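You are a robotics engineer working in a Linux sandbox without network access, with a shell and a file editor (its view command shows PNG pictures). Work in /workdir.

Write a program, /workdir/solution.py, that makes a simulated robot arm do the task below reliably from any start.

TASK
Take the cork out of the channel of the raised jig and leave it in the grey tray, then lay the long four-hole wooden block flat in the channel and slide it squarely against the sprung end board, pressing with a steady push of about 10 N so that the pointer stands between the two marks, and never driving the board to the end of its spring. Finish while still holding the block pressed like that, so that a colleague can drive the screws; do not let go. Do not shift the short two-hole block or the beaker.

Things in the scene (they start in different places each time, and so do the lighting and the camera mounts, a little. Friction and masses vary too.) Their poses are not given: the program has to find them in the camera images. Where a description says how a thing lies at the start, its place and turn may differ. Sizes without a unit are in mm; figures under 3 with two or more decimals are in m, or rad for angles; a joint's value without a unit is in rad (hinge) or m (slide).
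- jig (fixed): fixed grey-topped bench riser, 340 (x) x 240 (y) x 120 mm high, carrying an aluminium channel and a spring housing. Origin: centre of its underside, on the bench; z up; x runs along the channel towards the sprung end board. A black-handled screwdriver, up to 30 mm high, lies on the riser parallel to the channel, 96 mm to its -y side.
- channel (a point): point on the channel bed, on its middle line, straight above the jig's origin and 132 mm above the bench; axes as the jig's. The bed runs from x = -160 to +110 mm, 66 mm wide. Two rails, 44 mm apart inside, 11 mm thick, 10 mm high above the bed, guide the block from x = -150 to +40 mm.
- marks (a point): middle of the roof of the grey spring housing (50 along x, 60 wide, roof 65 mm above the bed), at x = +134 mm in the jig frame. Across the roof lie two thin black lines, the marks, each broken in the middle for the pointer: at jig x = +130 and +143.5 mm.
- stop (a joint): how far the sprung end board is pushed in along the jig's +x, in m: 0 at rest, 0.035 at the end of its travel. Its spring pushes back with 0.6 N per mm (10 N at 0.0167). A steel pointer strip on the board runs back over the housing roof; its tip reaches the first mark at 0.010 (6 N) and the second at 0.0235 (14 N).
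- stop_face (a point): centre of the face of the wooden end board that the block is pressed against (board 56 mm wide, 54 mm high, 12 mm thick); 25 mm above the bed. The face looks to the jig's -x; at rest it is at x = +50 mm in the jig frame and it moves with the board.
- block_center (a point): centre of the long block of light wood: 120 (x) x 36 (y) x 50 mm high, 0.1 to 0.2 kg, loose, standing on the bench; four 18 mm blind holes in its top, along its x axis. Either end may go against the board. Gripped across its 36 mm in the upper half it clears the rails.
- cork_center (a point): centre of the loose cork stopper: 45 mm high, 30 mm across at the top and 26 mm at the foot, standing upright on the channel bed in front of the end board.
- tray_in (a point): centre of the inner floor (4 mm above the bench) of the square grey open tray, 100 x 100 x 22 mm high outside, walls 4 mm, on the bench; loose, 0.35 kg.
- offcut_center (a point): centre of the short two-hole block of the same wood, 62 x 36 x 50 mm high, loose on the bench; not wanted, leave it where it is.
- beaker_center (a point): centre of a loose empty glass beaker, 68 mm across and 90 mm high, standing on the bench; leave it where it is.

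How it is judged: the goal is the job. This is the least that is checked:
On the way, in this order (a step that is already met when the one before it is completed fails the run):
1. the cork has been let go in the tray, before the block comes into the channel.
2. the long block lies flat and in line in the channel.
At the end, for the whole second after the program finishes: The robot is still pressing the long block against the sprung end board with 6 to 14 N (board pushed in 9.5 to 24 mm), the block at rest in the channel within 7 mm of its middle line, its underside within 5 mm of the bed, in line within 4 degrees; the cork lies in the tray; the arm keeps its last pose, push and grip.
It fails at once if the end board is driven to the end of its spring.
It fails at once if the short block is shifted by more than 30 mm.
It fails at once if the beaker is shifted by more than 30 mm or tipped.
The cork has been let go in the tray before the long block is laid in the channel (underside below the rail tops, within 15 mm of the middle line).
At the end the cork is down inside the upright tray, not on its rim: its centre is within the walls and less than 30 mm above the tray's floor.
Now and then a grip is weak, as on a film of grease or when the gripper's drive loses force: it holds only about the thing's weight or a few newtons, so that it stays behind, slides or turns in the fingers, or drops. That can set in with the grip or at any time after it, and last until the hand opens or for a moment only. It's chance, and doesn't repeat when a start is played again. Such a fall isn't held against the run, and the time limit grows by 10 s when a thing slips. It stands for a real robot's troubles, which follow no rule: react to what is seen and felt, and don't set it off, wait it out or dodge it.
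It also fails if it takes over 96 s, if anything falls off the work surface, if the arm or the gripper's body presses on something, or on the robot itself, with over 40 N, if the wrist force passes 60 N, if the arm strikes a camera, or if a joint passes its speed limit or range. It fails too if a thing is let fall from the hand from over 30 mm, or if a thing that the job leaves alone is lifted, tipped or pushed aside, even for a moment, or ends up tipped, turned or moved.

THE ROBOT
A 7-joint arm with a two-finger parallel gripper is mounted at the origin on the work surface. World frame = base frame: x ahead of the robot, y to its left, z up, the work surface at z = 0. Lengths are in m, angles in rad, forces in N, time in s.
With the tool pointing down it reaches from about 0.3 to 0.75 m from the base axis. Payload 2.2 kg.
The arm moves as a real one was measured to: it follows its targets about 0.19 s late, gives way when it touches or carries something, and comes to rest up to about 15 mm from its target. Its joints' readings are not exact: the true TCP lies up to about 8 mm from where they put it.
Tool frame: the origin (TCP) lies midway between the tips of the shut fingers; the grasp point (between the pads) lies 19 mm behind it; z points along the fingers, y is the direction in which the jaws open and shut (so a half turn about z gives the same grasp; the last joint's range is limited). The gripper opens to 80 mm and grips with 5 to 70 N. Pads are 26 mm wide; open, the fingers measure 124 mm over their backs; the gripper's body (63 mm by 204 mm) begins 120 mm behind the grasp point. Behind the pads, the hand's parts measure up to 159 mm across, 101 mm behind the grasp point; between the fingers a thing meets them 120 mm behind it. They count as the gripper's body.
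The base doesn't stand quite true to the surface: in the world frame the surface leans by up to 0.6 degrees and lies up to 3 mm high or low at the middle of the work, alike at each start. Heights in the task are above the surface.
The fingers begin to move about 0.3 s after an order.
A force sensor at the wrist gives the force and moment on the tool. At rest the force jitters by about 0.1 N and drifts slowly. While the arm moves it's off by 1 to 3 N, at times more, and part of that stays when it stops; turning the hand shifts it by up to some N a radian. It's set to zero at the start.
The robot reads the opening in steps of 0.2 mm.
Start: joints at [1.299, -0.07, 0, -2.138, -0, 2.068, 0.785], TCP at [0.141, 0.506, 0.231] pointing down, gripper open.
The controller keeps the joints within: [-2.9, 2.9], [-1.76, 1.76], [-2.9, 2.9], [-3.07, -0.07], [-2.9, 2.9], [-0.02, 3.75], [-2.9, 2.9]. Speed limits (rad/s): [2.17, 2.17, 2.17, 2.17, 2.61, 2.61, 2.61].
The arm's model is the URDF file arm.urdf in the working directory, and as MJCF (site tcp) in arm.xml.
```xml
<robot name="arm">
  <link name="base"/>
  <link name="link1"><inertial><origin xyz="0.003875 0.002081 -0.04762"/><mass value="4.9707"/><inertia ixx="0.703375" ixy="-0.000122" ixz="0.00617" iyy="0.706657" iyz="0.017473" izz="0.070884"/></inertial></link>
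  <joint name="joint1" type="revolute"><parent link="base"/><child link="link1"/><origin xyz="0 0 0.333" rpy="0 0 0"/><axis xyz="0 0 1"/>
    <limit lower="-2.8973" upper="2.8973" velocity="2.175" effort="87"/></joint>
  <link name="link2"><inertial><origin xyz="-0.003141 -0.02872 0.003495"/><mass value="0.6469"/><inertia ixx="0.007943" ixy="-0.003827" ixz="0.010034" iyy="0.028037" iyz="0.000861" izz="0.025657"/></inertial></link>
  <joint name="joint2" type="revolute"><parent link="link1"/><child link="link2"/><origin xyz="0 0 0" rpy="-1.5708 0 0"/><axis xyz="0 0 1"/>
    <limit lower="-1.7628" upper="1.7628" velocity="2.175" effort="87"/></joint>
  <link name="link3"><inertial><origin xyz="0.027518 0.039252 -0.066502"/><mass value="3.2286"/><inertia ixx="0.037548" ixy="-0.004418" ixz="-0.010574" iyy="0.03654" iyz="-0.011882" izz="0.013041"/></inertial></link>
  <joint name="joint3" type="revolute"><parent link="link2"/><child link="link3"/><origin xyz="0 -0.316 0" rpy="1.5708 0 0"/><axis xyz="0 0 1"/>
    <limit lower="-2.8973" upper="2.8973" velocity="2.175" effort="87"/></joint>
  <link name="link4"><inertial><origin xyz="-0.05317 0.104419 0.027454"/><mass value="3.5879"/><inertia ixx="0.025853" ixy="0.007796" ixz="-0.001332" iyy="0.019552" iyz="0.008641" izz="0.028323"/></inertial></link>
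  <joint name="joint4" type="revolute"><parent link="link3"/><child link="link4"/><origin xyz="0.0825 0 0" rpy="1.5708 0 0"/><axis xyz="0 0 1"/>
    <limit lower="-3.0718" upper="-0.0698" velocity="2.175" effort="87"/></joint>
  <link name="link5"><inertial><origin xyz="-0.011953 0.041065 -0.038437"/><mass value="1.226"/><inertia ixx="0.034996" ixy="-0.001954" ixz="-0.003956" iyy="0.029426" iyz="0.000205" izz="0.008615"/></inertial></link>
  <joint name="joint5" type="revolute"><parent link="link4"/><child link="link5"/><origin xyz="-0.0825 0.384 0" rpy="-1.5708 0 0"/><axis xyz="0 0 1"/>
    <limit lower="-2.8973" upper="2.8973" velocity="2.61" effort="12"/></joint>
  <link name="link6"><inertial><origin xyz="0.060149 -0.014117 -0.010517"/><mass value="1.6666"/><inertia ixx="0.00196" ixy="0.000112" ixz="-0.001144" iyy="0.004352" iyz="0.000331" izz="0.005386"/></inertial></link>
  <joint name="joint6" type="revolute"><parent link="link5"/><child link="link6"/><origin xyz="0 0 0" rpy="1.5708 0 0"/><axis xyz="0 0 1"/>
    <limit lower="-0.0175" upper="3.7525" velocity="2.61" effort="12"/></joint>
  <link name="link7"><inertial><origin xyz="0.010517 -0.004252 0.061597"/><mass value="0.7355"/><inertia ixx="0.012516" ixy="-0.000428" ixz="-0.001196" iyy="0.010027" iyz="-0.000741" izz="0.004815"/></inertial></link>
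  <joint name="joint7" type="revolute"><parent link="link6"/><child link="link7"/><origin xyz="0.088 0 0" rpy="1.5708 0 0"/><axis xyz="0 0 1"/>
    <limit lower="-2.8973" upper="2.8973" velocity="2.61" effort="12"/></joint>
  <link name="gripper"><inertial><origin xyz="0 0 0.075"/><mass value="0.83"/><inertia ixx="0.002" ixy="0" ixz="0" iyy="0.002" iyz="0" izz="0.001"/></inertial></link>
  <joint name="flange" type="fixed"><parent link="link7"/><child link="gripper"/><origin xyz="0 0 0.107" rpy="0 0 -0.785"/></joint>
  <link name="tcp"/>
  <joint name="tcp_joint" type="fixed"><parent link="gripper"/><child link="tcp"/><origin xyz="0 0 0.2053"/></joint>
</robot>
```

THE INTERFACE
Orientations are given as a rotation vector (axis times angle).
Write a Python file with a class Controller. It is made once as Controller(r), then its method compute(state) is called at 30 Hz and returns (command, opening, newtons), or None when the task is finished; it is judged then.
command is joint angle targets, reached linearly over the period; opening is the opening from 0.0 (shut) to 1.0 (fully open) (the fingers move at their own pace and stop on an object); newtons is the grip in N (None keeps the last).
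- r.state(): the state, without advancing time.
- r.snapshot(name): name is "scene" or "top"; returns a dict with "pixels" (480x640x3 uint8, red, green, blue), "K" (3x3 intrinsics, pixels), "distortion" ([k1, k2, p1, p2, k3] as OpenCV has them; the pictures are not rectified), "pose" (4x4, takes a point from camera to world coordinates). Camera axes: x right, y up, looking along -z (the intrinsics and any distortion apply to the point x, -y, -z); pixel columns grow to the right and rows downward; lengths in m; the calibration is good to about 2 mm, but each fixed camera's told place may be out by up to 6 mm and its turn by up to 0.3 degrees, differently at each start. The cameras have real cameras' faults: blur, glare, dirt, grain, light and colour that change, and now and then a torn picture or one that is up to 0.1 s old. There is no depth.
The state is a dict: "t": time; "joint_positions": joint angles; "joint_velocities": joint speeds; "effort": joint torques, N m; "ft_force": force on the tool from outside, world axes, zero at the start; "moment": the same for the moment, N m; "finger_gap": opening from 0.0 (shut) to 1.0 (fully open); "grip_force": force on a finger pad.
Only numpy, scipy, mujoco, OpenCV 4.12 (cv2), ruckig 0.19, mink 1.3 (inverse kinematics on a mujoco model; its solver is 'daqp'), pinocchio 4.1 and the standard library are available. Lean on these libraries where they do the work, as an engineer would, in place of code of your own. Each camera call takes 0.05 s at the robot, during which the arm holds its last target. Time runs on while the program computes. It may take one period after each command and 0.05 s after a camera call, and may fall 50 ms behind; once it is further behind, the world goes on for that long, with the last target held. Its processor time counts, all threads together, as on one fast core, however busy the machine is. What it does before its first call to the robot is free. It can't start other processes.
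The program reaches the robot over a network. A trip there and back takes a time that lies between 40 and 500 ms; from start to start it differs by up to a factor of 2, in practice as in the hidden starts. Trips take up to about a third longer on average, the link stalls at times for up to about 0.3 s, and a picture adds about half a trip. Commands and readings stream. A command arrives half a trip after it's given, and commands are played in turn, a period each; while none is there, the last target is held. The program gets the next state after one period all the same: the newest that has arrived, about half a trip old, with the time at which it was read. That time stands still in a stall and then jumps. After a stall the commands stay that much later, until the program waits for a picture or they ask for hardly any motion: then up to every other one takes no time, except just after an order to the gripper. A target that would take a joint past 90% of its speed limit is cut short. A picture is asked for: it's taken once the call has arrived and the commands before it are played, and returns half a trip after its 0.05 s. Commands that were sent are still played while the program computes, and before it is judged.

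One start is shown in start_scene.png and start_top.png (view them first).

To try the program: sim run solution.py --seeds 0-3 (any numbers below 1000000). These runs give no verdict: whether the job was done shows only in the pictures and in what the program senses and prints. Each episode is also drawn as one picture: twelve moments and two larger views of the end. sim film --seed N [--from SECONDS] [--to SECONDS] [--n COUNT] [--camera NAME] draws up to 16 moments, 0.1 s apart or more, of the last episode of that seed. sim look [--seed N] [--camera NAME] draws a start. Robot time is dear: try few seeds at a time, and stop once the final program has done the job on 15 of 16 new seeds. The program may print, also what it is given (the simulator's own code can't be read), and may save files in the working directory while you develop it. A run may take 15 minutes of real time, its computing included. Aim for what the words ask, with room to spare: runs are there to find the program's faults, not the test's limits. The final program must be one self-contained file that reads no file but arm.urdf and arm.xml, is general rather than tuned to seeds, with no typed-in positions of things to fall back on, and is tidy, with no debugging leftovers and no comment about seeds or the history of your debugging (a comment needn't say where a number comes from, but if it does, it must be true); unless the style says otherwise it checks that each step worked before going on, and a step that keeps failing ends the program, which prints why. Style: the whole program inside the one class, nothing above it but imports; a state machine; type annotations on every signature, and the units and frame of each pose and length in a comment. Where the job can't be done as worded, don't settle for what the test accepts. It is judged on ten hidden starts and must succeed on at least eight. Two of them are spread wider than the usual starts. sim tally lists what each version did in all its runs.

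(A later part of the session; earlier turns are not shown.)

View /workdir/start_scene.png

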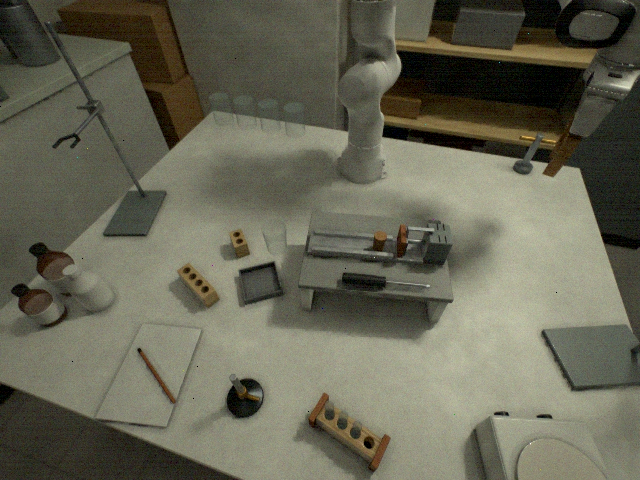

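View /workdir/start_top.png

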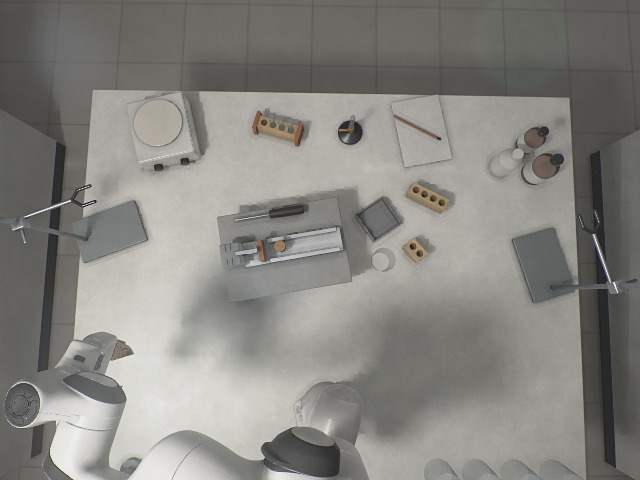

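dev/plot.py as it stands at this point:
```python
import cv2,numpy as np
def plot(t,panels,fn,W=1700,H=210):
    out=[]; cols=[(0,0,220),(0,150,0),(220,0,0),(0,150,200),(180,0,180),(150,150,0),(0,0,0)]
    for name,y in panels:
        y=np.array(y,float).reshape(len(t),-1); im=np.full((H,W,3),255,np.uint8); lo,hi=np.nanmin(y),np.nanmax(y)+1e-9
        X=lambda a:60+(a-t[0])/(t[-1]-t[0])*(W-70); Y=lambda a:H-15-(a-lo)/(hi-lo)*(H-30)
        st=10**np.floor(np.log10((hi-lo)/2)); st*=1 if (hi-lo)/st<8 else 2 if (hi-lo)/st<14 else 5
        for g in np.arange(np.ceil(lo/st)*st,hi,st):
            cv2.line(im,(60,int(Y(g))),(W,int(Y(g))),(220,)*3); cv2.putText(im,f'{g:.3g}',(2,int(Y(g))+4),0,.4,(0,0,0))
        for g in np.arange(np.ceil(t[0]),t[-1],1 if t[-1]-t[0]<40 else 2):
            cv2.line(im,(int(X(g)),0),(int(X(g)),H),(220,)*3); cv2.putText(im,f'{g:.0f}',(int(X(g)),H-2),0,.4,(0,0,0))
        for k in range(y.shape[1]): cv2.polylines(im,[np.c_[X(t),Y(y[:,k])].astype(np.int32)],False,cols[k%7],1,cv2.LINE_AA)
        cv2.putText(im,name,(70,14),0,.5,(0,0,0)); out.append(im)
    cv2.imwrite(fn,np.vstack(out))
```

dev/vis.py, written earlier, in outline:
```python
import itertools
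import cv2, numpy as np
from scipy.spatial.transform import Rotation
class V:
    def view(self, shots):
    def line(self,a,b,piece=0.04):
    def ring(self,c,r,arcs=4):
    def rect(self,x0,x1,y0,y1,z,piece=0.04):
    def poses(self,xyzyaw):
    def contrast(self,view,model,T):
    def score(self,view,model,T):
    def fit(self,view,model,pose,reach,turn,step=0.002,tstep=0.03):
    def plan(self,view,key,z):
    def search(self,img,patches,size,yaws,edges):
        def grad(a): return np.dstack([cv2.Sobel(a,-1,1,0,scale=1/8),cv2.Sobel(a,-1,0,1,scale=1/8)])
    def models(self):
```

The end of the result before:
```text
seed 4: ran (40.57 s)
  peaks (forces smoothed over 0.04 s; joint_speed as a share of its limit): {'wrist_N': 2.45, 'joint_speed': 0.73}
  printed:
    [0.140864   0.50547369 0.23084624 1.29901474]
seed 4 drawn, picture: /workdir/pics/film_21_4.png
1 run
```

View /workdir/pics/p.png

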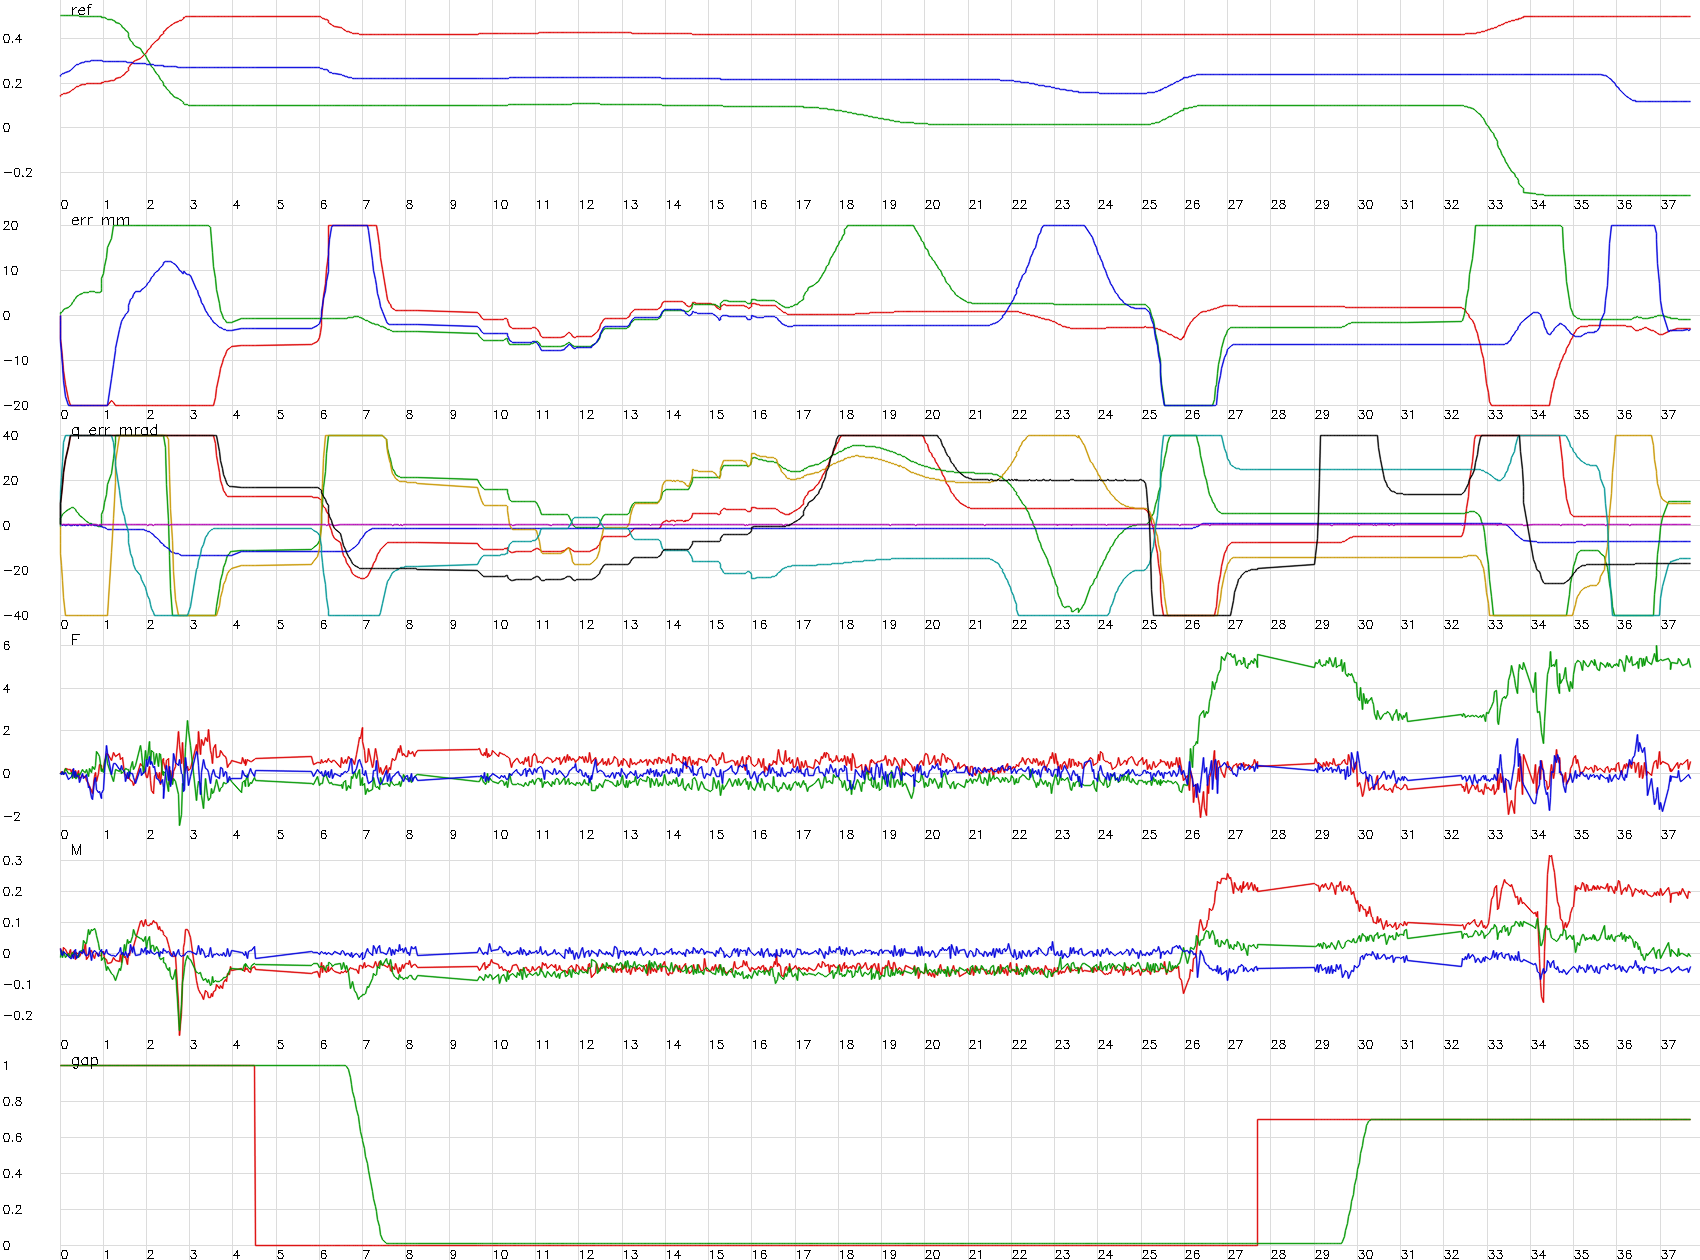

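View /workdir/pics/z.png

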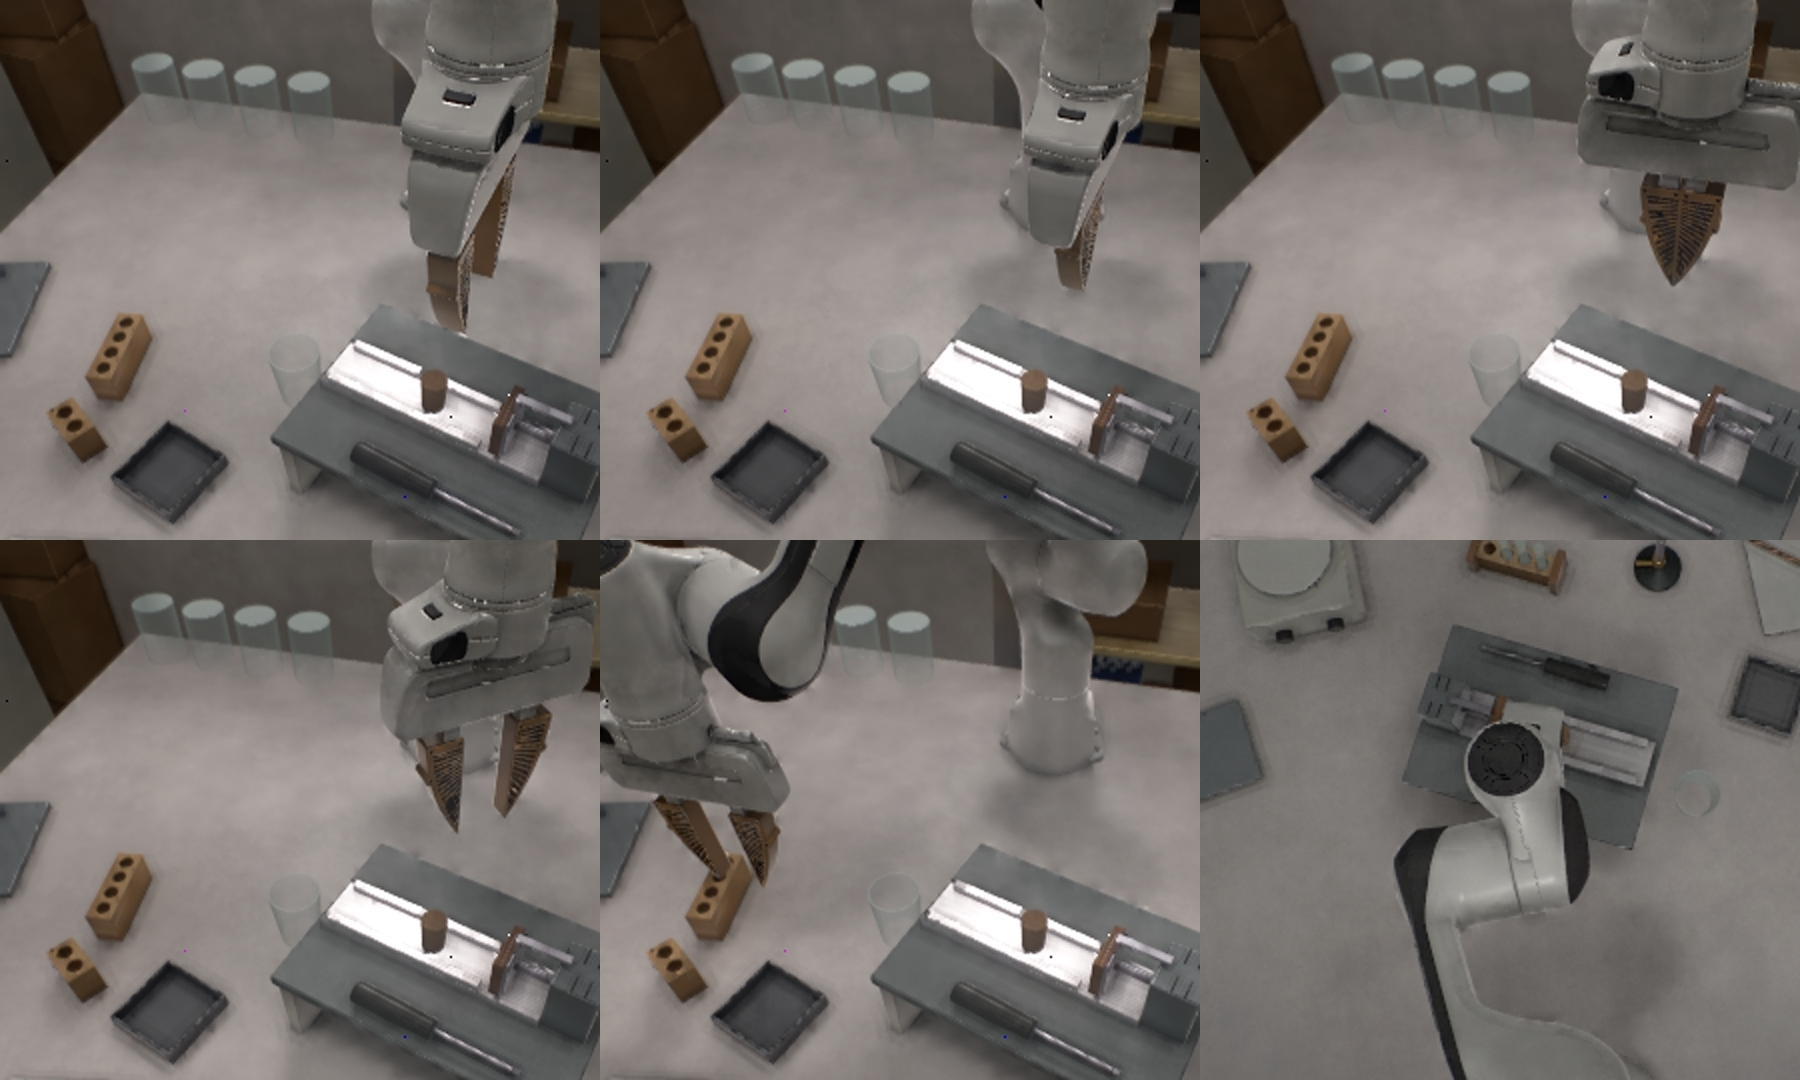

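```bash
cd /workdir; cat > dev/a2.py <<'E'
import sys; sys.path.insert(0,'dev')
from plot import *; import pickle, mujoco
np.set_printoptions(precision=3,suppress=True,linewidth=160)
L,P=pickle.load(open('data/exp1.pk','rb')); g=lambda k:np.array([l[k] for l in L])
t,q,v,e,c=g('t'),g('joint_positions'),g('joint_velocities'),g('effort'),g('cmd')
m=mujoco.MjModel.from_xml_path('arm.xml'); d=mujoco.MjData(m)
G=[];Js=[]
for qq in q:
    d.qpos[:]=qq; mujoco.mj_forward(m,d); G.append(d.qfrc_bias.copy()); J=np.zeros((6,7)); mujoco.mj_jacSite(m,d,J[:3],J[3:],0); Js.append(J)
G=np.array(G);Js=np.array(Js); tau=e-G
plot(t,[('tau',np.clip(tau,-3,3))]+[(f'j{j+1} tau, err*50, v*10',np.clip(np.c_[tau[:,j],(c-q)[:,j]*50,v[:,j]*10],-3,3)) for j in (0,1,3,5,6)],'pics/p.png')
rest=[i for i in range(25,len(t)-1) if np.abs(c[i]-c[i-14]).max()<1e-7 and np.abs(q[i]-q[i-3]).max()<3e-4]
print(len(rest))
A=[];b=[]
for i in rest:
    E=c[i]-q[i]; J=Js[i]
    A.append(np.c_[np.diag(E),J[:3].T@J[:3]@E,J[3:].T@J[3:]@E,np.eye(7)]); b.append(tau[i])
A=np.vstack(A);b=np.concatenate(b); x=np.linalg.lstsq(A,b,rcond=None)[0]; print(x,np.std(A@x-b))
print(np.unique(np.diff(t).round(3),return_counts=True))
E
python dev/a2.py
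```

View /workdir/pics/p.png

```text
41
[   43.87     46.311    50.421    33.025 -2282.963    24.296    18.22    225.836     4.248     0.145    -0.063     0.125     0.12     -0.053    -0.02
    -0.001] 0.10772290923507939
(array([0.   , 0.008, 0.017, 0.025, 0.033, 0.042, 0.05 , 0.058, 0.067, 0.075, 0.083, 0.092, 0.1  , 0.108, 0.117, 0.125, 0.133, 0.142, 0.15 , 0.158, 0.225,
       0.233, 1.242, 1.3  , 1.4  ]), array([ 58,  24,  39,  59, 710,  25,  11,  11,  11,   5,   4,   4,   4,   2,   2,   3,   1,   1,   2,   1,   1,   1,   1,   2,   1]))
```

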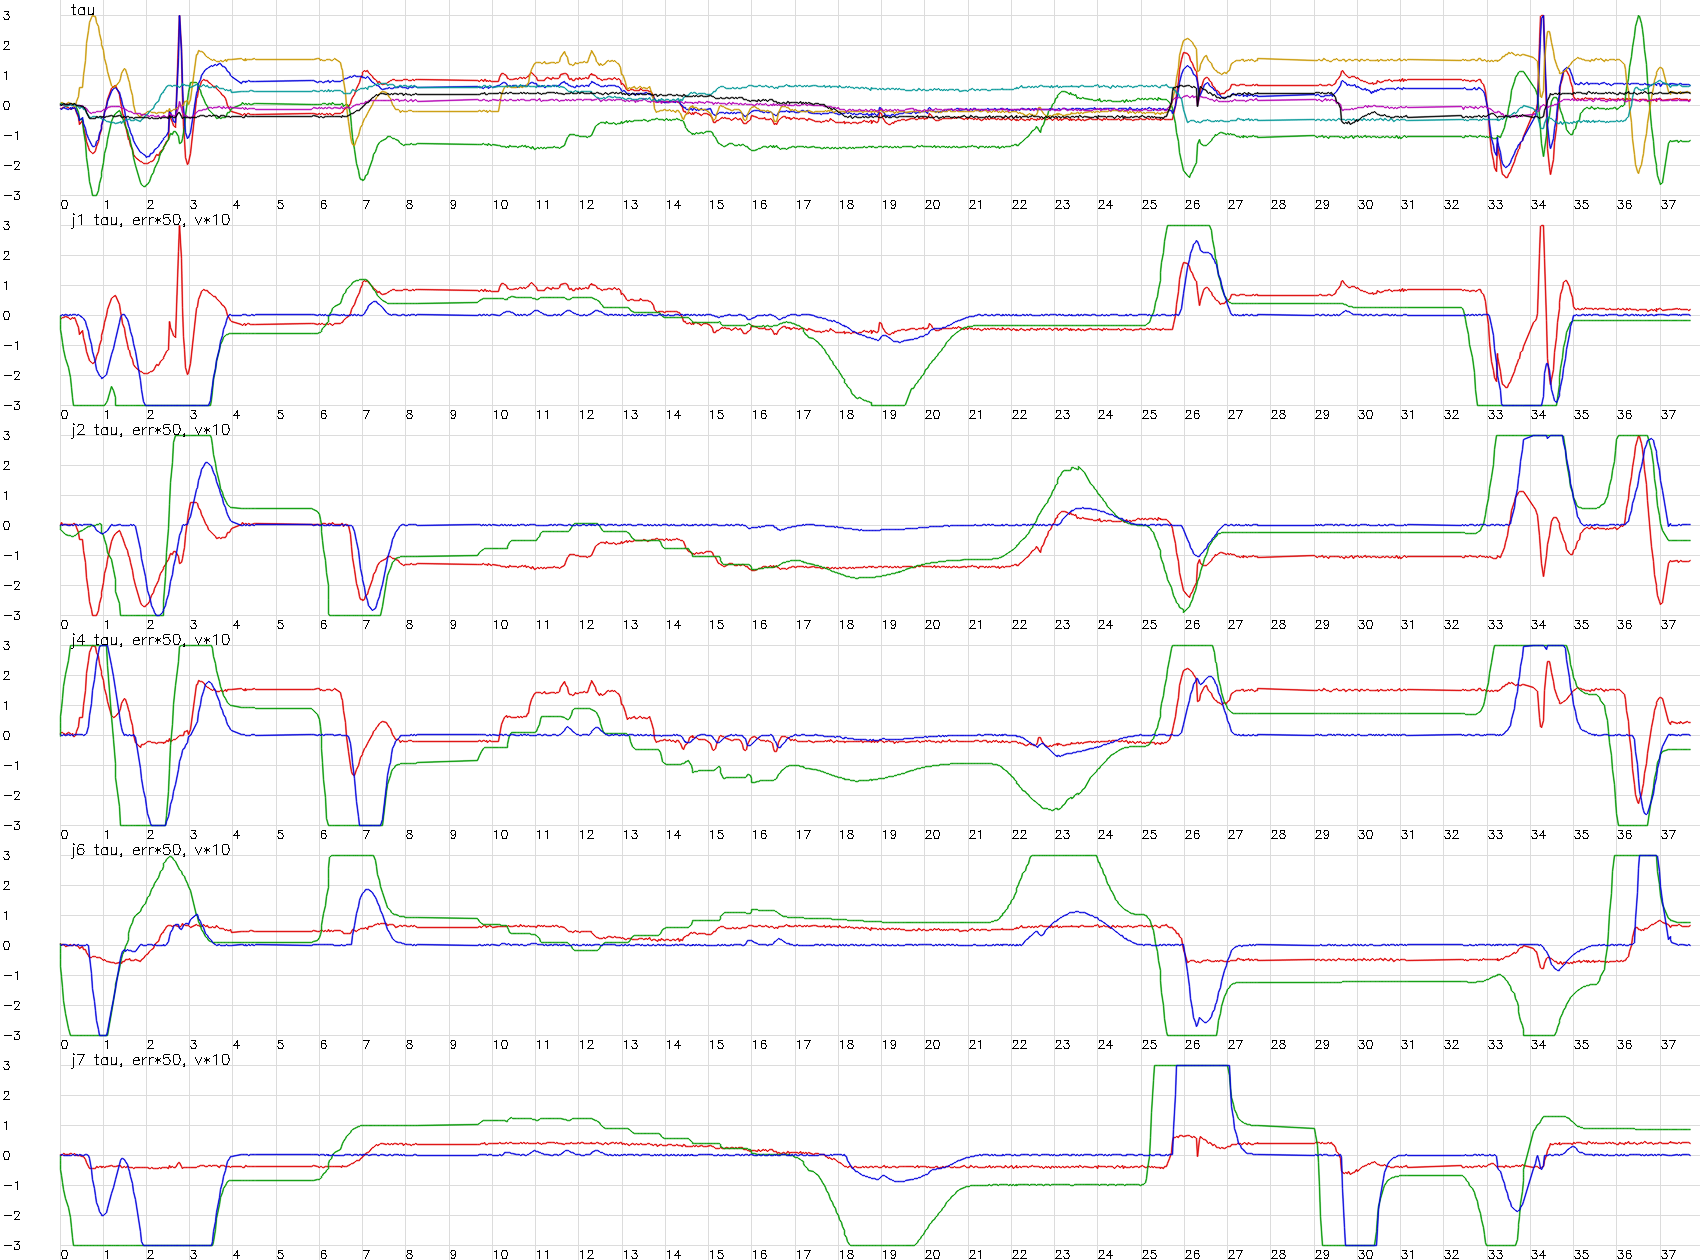

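```bash
cd /workdir; cat > dev/exp2.py <<'E'
import numpy as np, pickle, time
class Controller:
    def __init__(s,r):
        s.q0=r.state()['joint_positions'].copy(); s.q0[1]-=.1; s.log=[]; s.g=s.run(); s.q=s.q0.copy()
    def run(s):
        rng=np.random.default_rng(time.time_ns()%1000)
        for k in range(12):
            a=s.q.copy(); b=a+(rng.choice([-1,1],7)*.06 if k%2==0 else rng.uniform(-1,1,7)*.012)-(a-s.q0)*.3*(k%2==0)
            for i in range(1,46):
                u=min(1,i/14); s.q=a+(b-a)*u; yield i
    def compute(s,st):
        try: i=next(s.g)
        except StopIteration:
            pickle.dump(s.log,open(f'/workdir/data/exp2_{time.time_ns()}.pk','wb')); return None
        s.log.append(dict(st,cmd=s.q.copy(),i=i))
        return s.q,1.,20
E
sim run dev/exp2.py --seeds 5-6 | grep ran
cat > dev/a3.py <<'E'
import pickle, mujoco,glob,numpy as np
np.set_printoptions(precision=3,suppress=True,linewidth=160)
m=mujoco.MjModel.from_xml_path('arm.xml'); d=mujoco.MjData(m)
for f in glob.glob('data/exp2_*'):
    L=pickle.load(open(f,'rb')); g=lambda k:np.array([l[k] for l in L])
    t,q,v,e,c,I=g('t'),g('joint_positions'),g('joint_velocities'),g('effort'),g('cmd'),g('i')
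    T=[];A=[];b=[]
    for i in range(len(t)):
        d.qpos[:]=q[i]; mujoco.mj_forward(m,d); J=np.zeros((6,7)); mujoco.mj_jacSite(m,d,J[:3],J[3:],0); tau=e[i]-d.qfrc_bias; T.append(tau)
        if I[i]>=41 and np.abs(q[i]-q[i-3]).max()<5e-4:
            E=c[i]-q[i]; Jf=J[:3]+np.cross(J[3:].T,-.2053*d.site_xmat[0].reshape(3,3)[:,2]).T
            A.append(np.c_[np.diag(E),J[:3].T@J[:3]@E,Jf.T@Jf@E,J[3:].T@J[3:]@E,np.eye(7)]); b.append(tau)
    A=np.vstack(A);b=np.concatenate(b); T=np.array(T)
    for drop in (7,8):
        B=np.delete(A,drop,1); x=np.linalg.lstsq(B,b,rcond=None)[0]; print(len(b),x,np.std(B@x-b))
    for j in range(7):
        sl=(np.abs(v).max(1)<.06)
        p=np.median(T[sl&(v[:,j]>.005),j]); n=np.median(T[sl&(v[:,j]<-.005),j]); print(j+1,round((p+n)/2,2),round((p-n)/2,2),end=' | ')
    print()
E
python dev/a3.py
```

```text
seed 5: ran (19.46 s)
seed 6: ran (19.5 s)
252 [ 37.952  29.205  49.691  25.354  35.509  24.458   9.708 398.095  14.844  -0.09    0.082  -0.111  -0.014   0.004  -0.014   0.005] 0.031109614443316266
252 [ 43.478  38.442  60.081  41.61   32.529  21.974  14.57  159.66    7.863   0.147  -0.389   0.042   0.312  -0.016   0.044  -0.024] 0.13345272117202808
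1 0.5 0.98 | 2 -1.14 0.27 | 3 0.16 0.63 | 4 0.8 0.83 | 5 0.15 0.91 | 6 0.15 0.63 | 7 0.0 0.39 | 
280 [ 39.161  28.185  50.164  26.337  35.312  24.984  10.113 403.028  15.002  -0.09    0.071  -0.12   -0.018   0.004  -0.019   0.003] 0.022447569383151143
280 [ 42.408  69.037  48.704  56.946  35.592  23.457  18.285 177.967   1.334   0.038  -0.282   0.035   0.241  -0.027   0.074  -0.023] 0.1632823201925038
1 0.23 0.69 | 2 -1.42 0.16 | 3 0.19 0.64 | 4 1.18 1.3 | 5 0.15 0.9 | 6 0.17 0.63 | 7 -0.0 0.39 |
```

```bash
cd /workdir; cat > dev/a4.py <<'E'
import sys; sys.path.insert(0,'dev')
from vis import *; import pickle,mujoco
L,P=pickle.load(open('data/exp1.pk','rb')); v=V()
m=mujoco.MjModel.from_xml_path('arm.xml'); d=mujoco.MjData(m)
ims=[]
for k,plane in ((2,'x'),(3,'x'),(1,'y'),(0,'y')):
    sc,tp,st=P[k]; vw=v.view([sc]); d.qpos[:]=st['joint_positions']; mujoco.mj_kinematics(m,d)
    T=np.eye(4); T[:3,:3]=d.site_xmat[0].reshape(3,3); T[:3,3]=d.site_xpos[0]
    s=.0002
    # rectify on the tool plane facing the camera
    if plane=='x': A=np.array([[0,0,.011],[s,0,-.075],[0,s,-.13],[0,0,1]]); w=750
    else: A=np.array([[s,0,-.035],[0,0,st['finger_gap']*.04],[0,s,-.13],[0,0,1]]); w=350
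    im=cv2.warpPerspective(vw['rgb'],vw['P']@T@A,(w,800),flags=cv2.INTER_CUBIC|cv2.WARP_INVERSE_MAP)
    im=np.clip(im[...,::-1]*1.3,0,255).astype(np.uint8).copy()
    for g in range(25,w,50): cv2.line(im,(g,0),(g,800),(0,200,0) if g!=w//2 else (0,0,255),1)
    for g in range(0,800,50): cv2.line(im,(0,g),(w,g),(0,200,0) if g!=650 else (0,0,255),1)
    ims.append(im); print(st['finger_gap'])
cv2.imwrite('pics/z.png',np.hstack(ims))
E
python dev/a4.py
```

View /workdir/pics/z.png

```text
0.006062111801242236
0.7001739130434782
0.006062111801242236
1.0002484472049689
```

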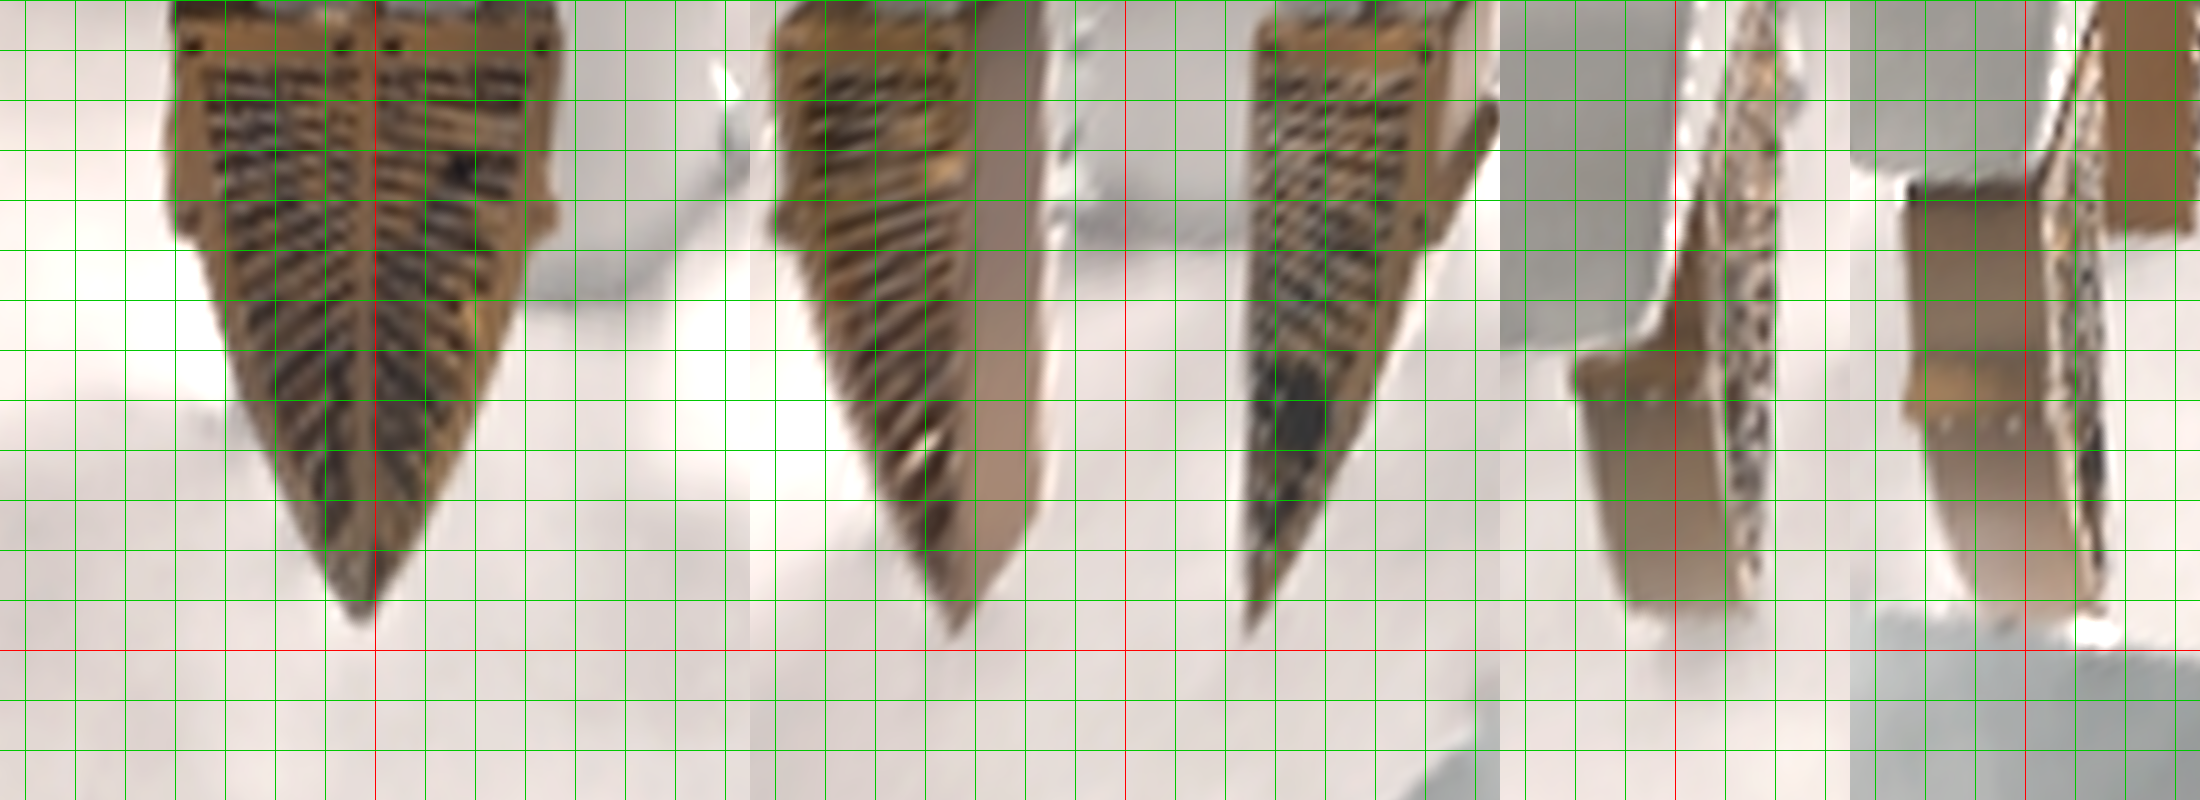

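```bash
cd /workdir; cat > dev/vis3.py <<'E'
import sys; sys.path.insert(0,'dev')
from vis import *
import pickle,glob,time
v=V(); M=v.models(); ims=[]; old=pickle.load(open('data/fits.pk','rb'))
rim=np.array(v.ring((0,0,.09),.034,10))
for i,f in enumerate(sorted(glob.glob('data/cap_*.pkl'))):
    d=pickle.load(open(f,'rb')); 
    top,sc=v.view(d['top'][:2]),v.view(d['scene'][:2]); t0=time.process_time()
    w=v.plan(top,'wood',.175); w=cv2.GaussianBlur(w,(0,0),1.5)
    pk=np.argwhere((w==cv2.dilate(w,np.ones((7,7))))&(w>.12))
    xy=np.c_[v.X0+pk[:,1]*v.CELL,v.Y0+pk[:,0]*v.CELL]; xy=xy[(np.hypot(*xy.T)<.78)&(xy[:,0]>.2)]
    yaws=np.radians(np.arange(0,360,2.))
    cand=np.array([[x-.055*np.cos(a)-s*np.sin(a),y-.055*np.sin(a)+s*np.cos(a),0,a] for x,y in xy for a in yaws for s in (-.016,-.008,0,.008,.016)])
    s=v.score(top,M['jig'],v.poses(cand))
    fits=sorted([v.fit(top,M['jig'],p,.009,.03,.003,0.015) for p in cand[np.argsort(-s)[:8]]],key=lambda a:-a[1])
    p=fits[0][0]; p2,s2=v.fit(sc,M['jig'],p,.021,.015,.003,0.015); t1=time.process_time()
    b=old[i]['block'][0]; db=old[i]['block'][1]-b; db[3]=0
    g=np.array([[b[0]+x,b[1]+y,0,0] for x in np.arange(-.3,.3,.003) for y in np.arange(-.2,.35,.003)])
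    def bs(vw,g):
        c=np.concatenate([v.contrast(vw,rim,v.poses(x)) for x in np.array_split(g,4)]); return np.log(np.clip(c,.002,.015)).mean(1)
    a1,a2=bs(top,g),bs(sc,g+db); k=(a1+a2).argmax(); bk=g[k]
    loc=np.linalg.inv(v.poses(b)[0])@np.r_[bk[:3],1]
    print(i,len(xy),p.round(3),[round(float(a[1]),2) for a in fits[:8:2]],((p2-p)*[1e3,1e3,1,57.3]).round(1),round(s2,2),round(t1-t0,2),'beaker',(loc[:2]*1e3).round(),a1[k].round(2),a2[k].round(2),round(time.process_time()-t1,2))
    o=(130,110); im=np.clip(top['rgb'][o[1]:o[1]+220,o[0]:o[0]+350,::-1]*1.1,0,255).astype(np.uint8).copy()
    draw(im,top,M['jig'][:20],v.poses(p)[0],1,o=o); draw(im,top,rim[::2],v.poses(bk)[0],1,(0,0,255),o=o); ims.append(im)
cv2.imwrite('pics/z.png',np.vstack([np.hstack(ims[i*5:i*5+5]) for i in range(4)]))
E
python dev/vis3.py
```

View /workdir/pics/z.png

```text
0 12 [0.567 0.242 0.    1.841] [1.79, 1.79, 1.79, 1.56] [12.4 -9.4  0.  -0.2] 1.95 0.36 beaker [-321.  134.] -4.2 -4.28 0.28
1 10 [0.777 0.044 0.    1.563] [1.19, 1.03, 1.0, 0.89] [20.6 -3.4  0.   1.6] 0.7 0.23 beaker [-194.  117.] -4.2 -4.25 0.27
2 11 [0.58  0.197 0.    1.304] [1.98, 1.98, 1.98, 1.98] [-4.5  1.1  0.  -0.3] 1.76 0.23 beaker [ 4. 25.] -4.2 -4.2 0.26
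3 17 [0.581 0.083 0.    1.607] [1.9, 1.9, 1.9, 1.85] [1.9 5.3 0.  0.1] 1.6 0.38 beaker [-173. -203.] -4.2 -4.2 0.26
4 12 [0.456 0.154 0.    1.421] [1.69, 1.69, 1.69, 1.69] [ 2.6 -1.5  0.   0.5] 1.85 0.37 beaker [-142. -208.] -4.21 -4.2 0.26
5 12 [0.526 0.107 0.    1.289] [1.89, 1.89, 1.89, 1.85] [1.1 2.3 0.  0.6] 1.77 0.26 beaker [ 235. -218.] -4.21 -4.23 0.27
6 11 [0.494 0.171 0.    1.484] [2.04, 2.04, 2.04, 2.04] [6. 3. 0. 0.] 1.91 0.24 beaker [31. 10.] -4.2 -4.2 0.27
7 14 [0.454 0.11  0.    1.733] [1.86, 1.86, 1.86, 1.86] [8.6 2.3 0.  0.1] 1.64 0.36 beaker [ 223. -273.] -4.22 -4.2 0.27
8 12 [0.559 0.13  0.    1.39 ] [1.93, 1.93, 1.93, 1.64] [ 0.4  3.4  0.  -0.2] 1.79 0.24 beaker [ 26. -42.] -4.2 -4.2 0.25
9 9 [0.608 0.089 0.    1.729] [1.72, 1.72, 1.72, 1.72] [-7.5 -1.1  0.   0.4] 1.77 0.2 beaker [24.  4.] -4.2 -4.2 0.3
10 12 [0.48  0.07  0.    1.346] [1.61, 1.61, 1.61, 1.61] [ 4.1  4.5  0.  -0.1] 1.81 0.25 beaker [24. 28.] -4.2 -4.2 0.23
11 11 [0.375 0.317 0.    1.355] [1.78, 1.78, 1.68, 1.62] [ 6.8 -4.1  0.   0.1] 1.57 0.23 beaker [ 12. -38.] -4.25 -4.22 0.26
12 10 [0.567 0.157 0.    1.269] [1.49, 1.49, 1.49, 1.49] [ 5.6 -1.5  0.   0.1] 1.74 0.22 beaker [188.  89.] -4.27 -4.2 0.26
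13 9 [0.547 0.096 0.    1.411] [1.71, 1.71, 1.71, 1.71] [-5.2 -3.   0.   0. ] 1.8 0.2 beaker [23. 24.] -4.2 -4.2 0.26
14 11 [0.445 0.249 0.    1.78 ] [1.94, 1.94, 1.94, 1.86] [ 4.5 -2.3  0.   0.5] 1.65 0.23 beaker [279. -23.] -4.32 -4.26 0.24
15 12 [0.457 0.166 0.    1.282] [1.99, 1.99, 1.99, 1.98] [ 4.5 -3.4  0.  -0.2] 1.93 0.33 beaker [170. -88.] -4.21 -4.29 0.29
16 10 [0.423 0.281 0.    1.465] [1.53, 1.53, 1.53, 1.5] [11.3  4.9  0.   0.1] 1.45 0.22 beaker [210. 159.] -4.22 -4.25 0.27
17 12 [0.459 0.194 0.    1.48 ] [1.75, 1.75, 1.75, 1.6] [13.1 -4.9  0.  -0.1] 1.74 0.26 beaker [113.  72.] -4.2 -4.24 0.25
18 11 [0.588 0.151 0.    1.296] [1.86, 1.86, 1.85, 1.75] [ 6.4 -0.8  0.   0. ] 1.7 0.25 beaker [334. -99.] -4.24 -4.31 0.26
19 11 [0.579 0.217 0.    1.29 ] [1.73, 1.73, 1.73, 1.45] [-4.5 -4.1  0.   0. ] 1.88 0.3 beaker [31. 16.] -4.2 -4.2 0.25
```

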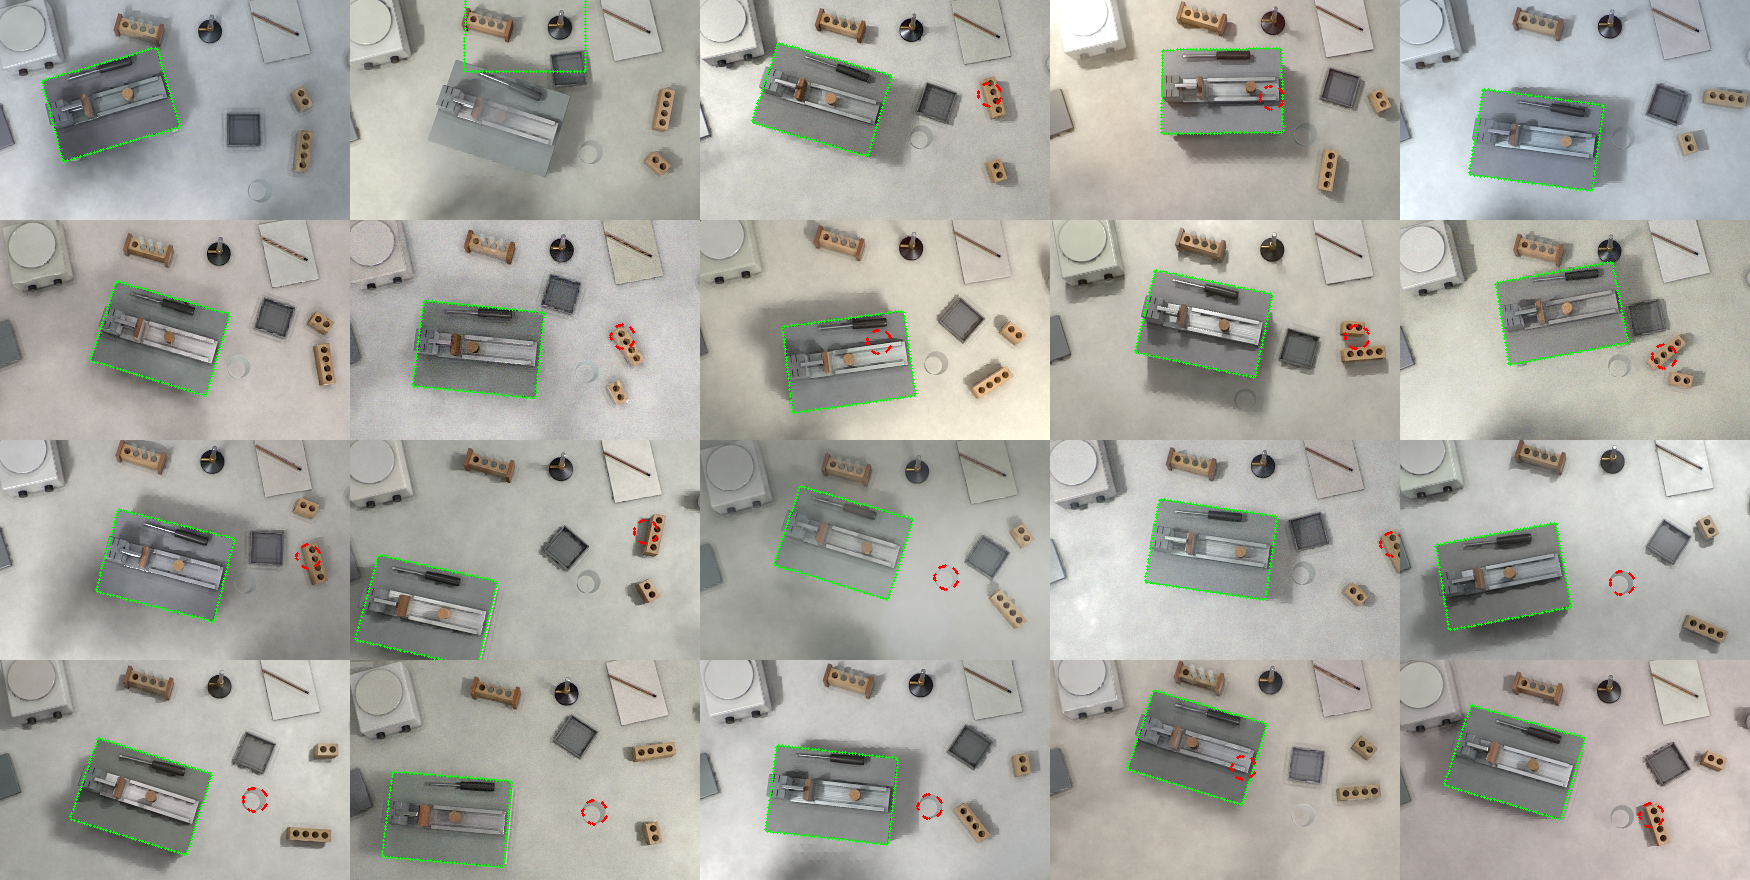

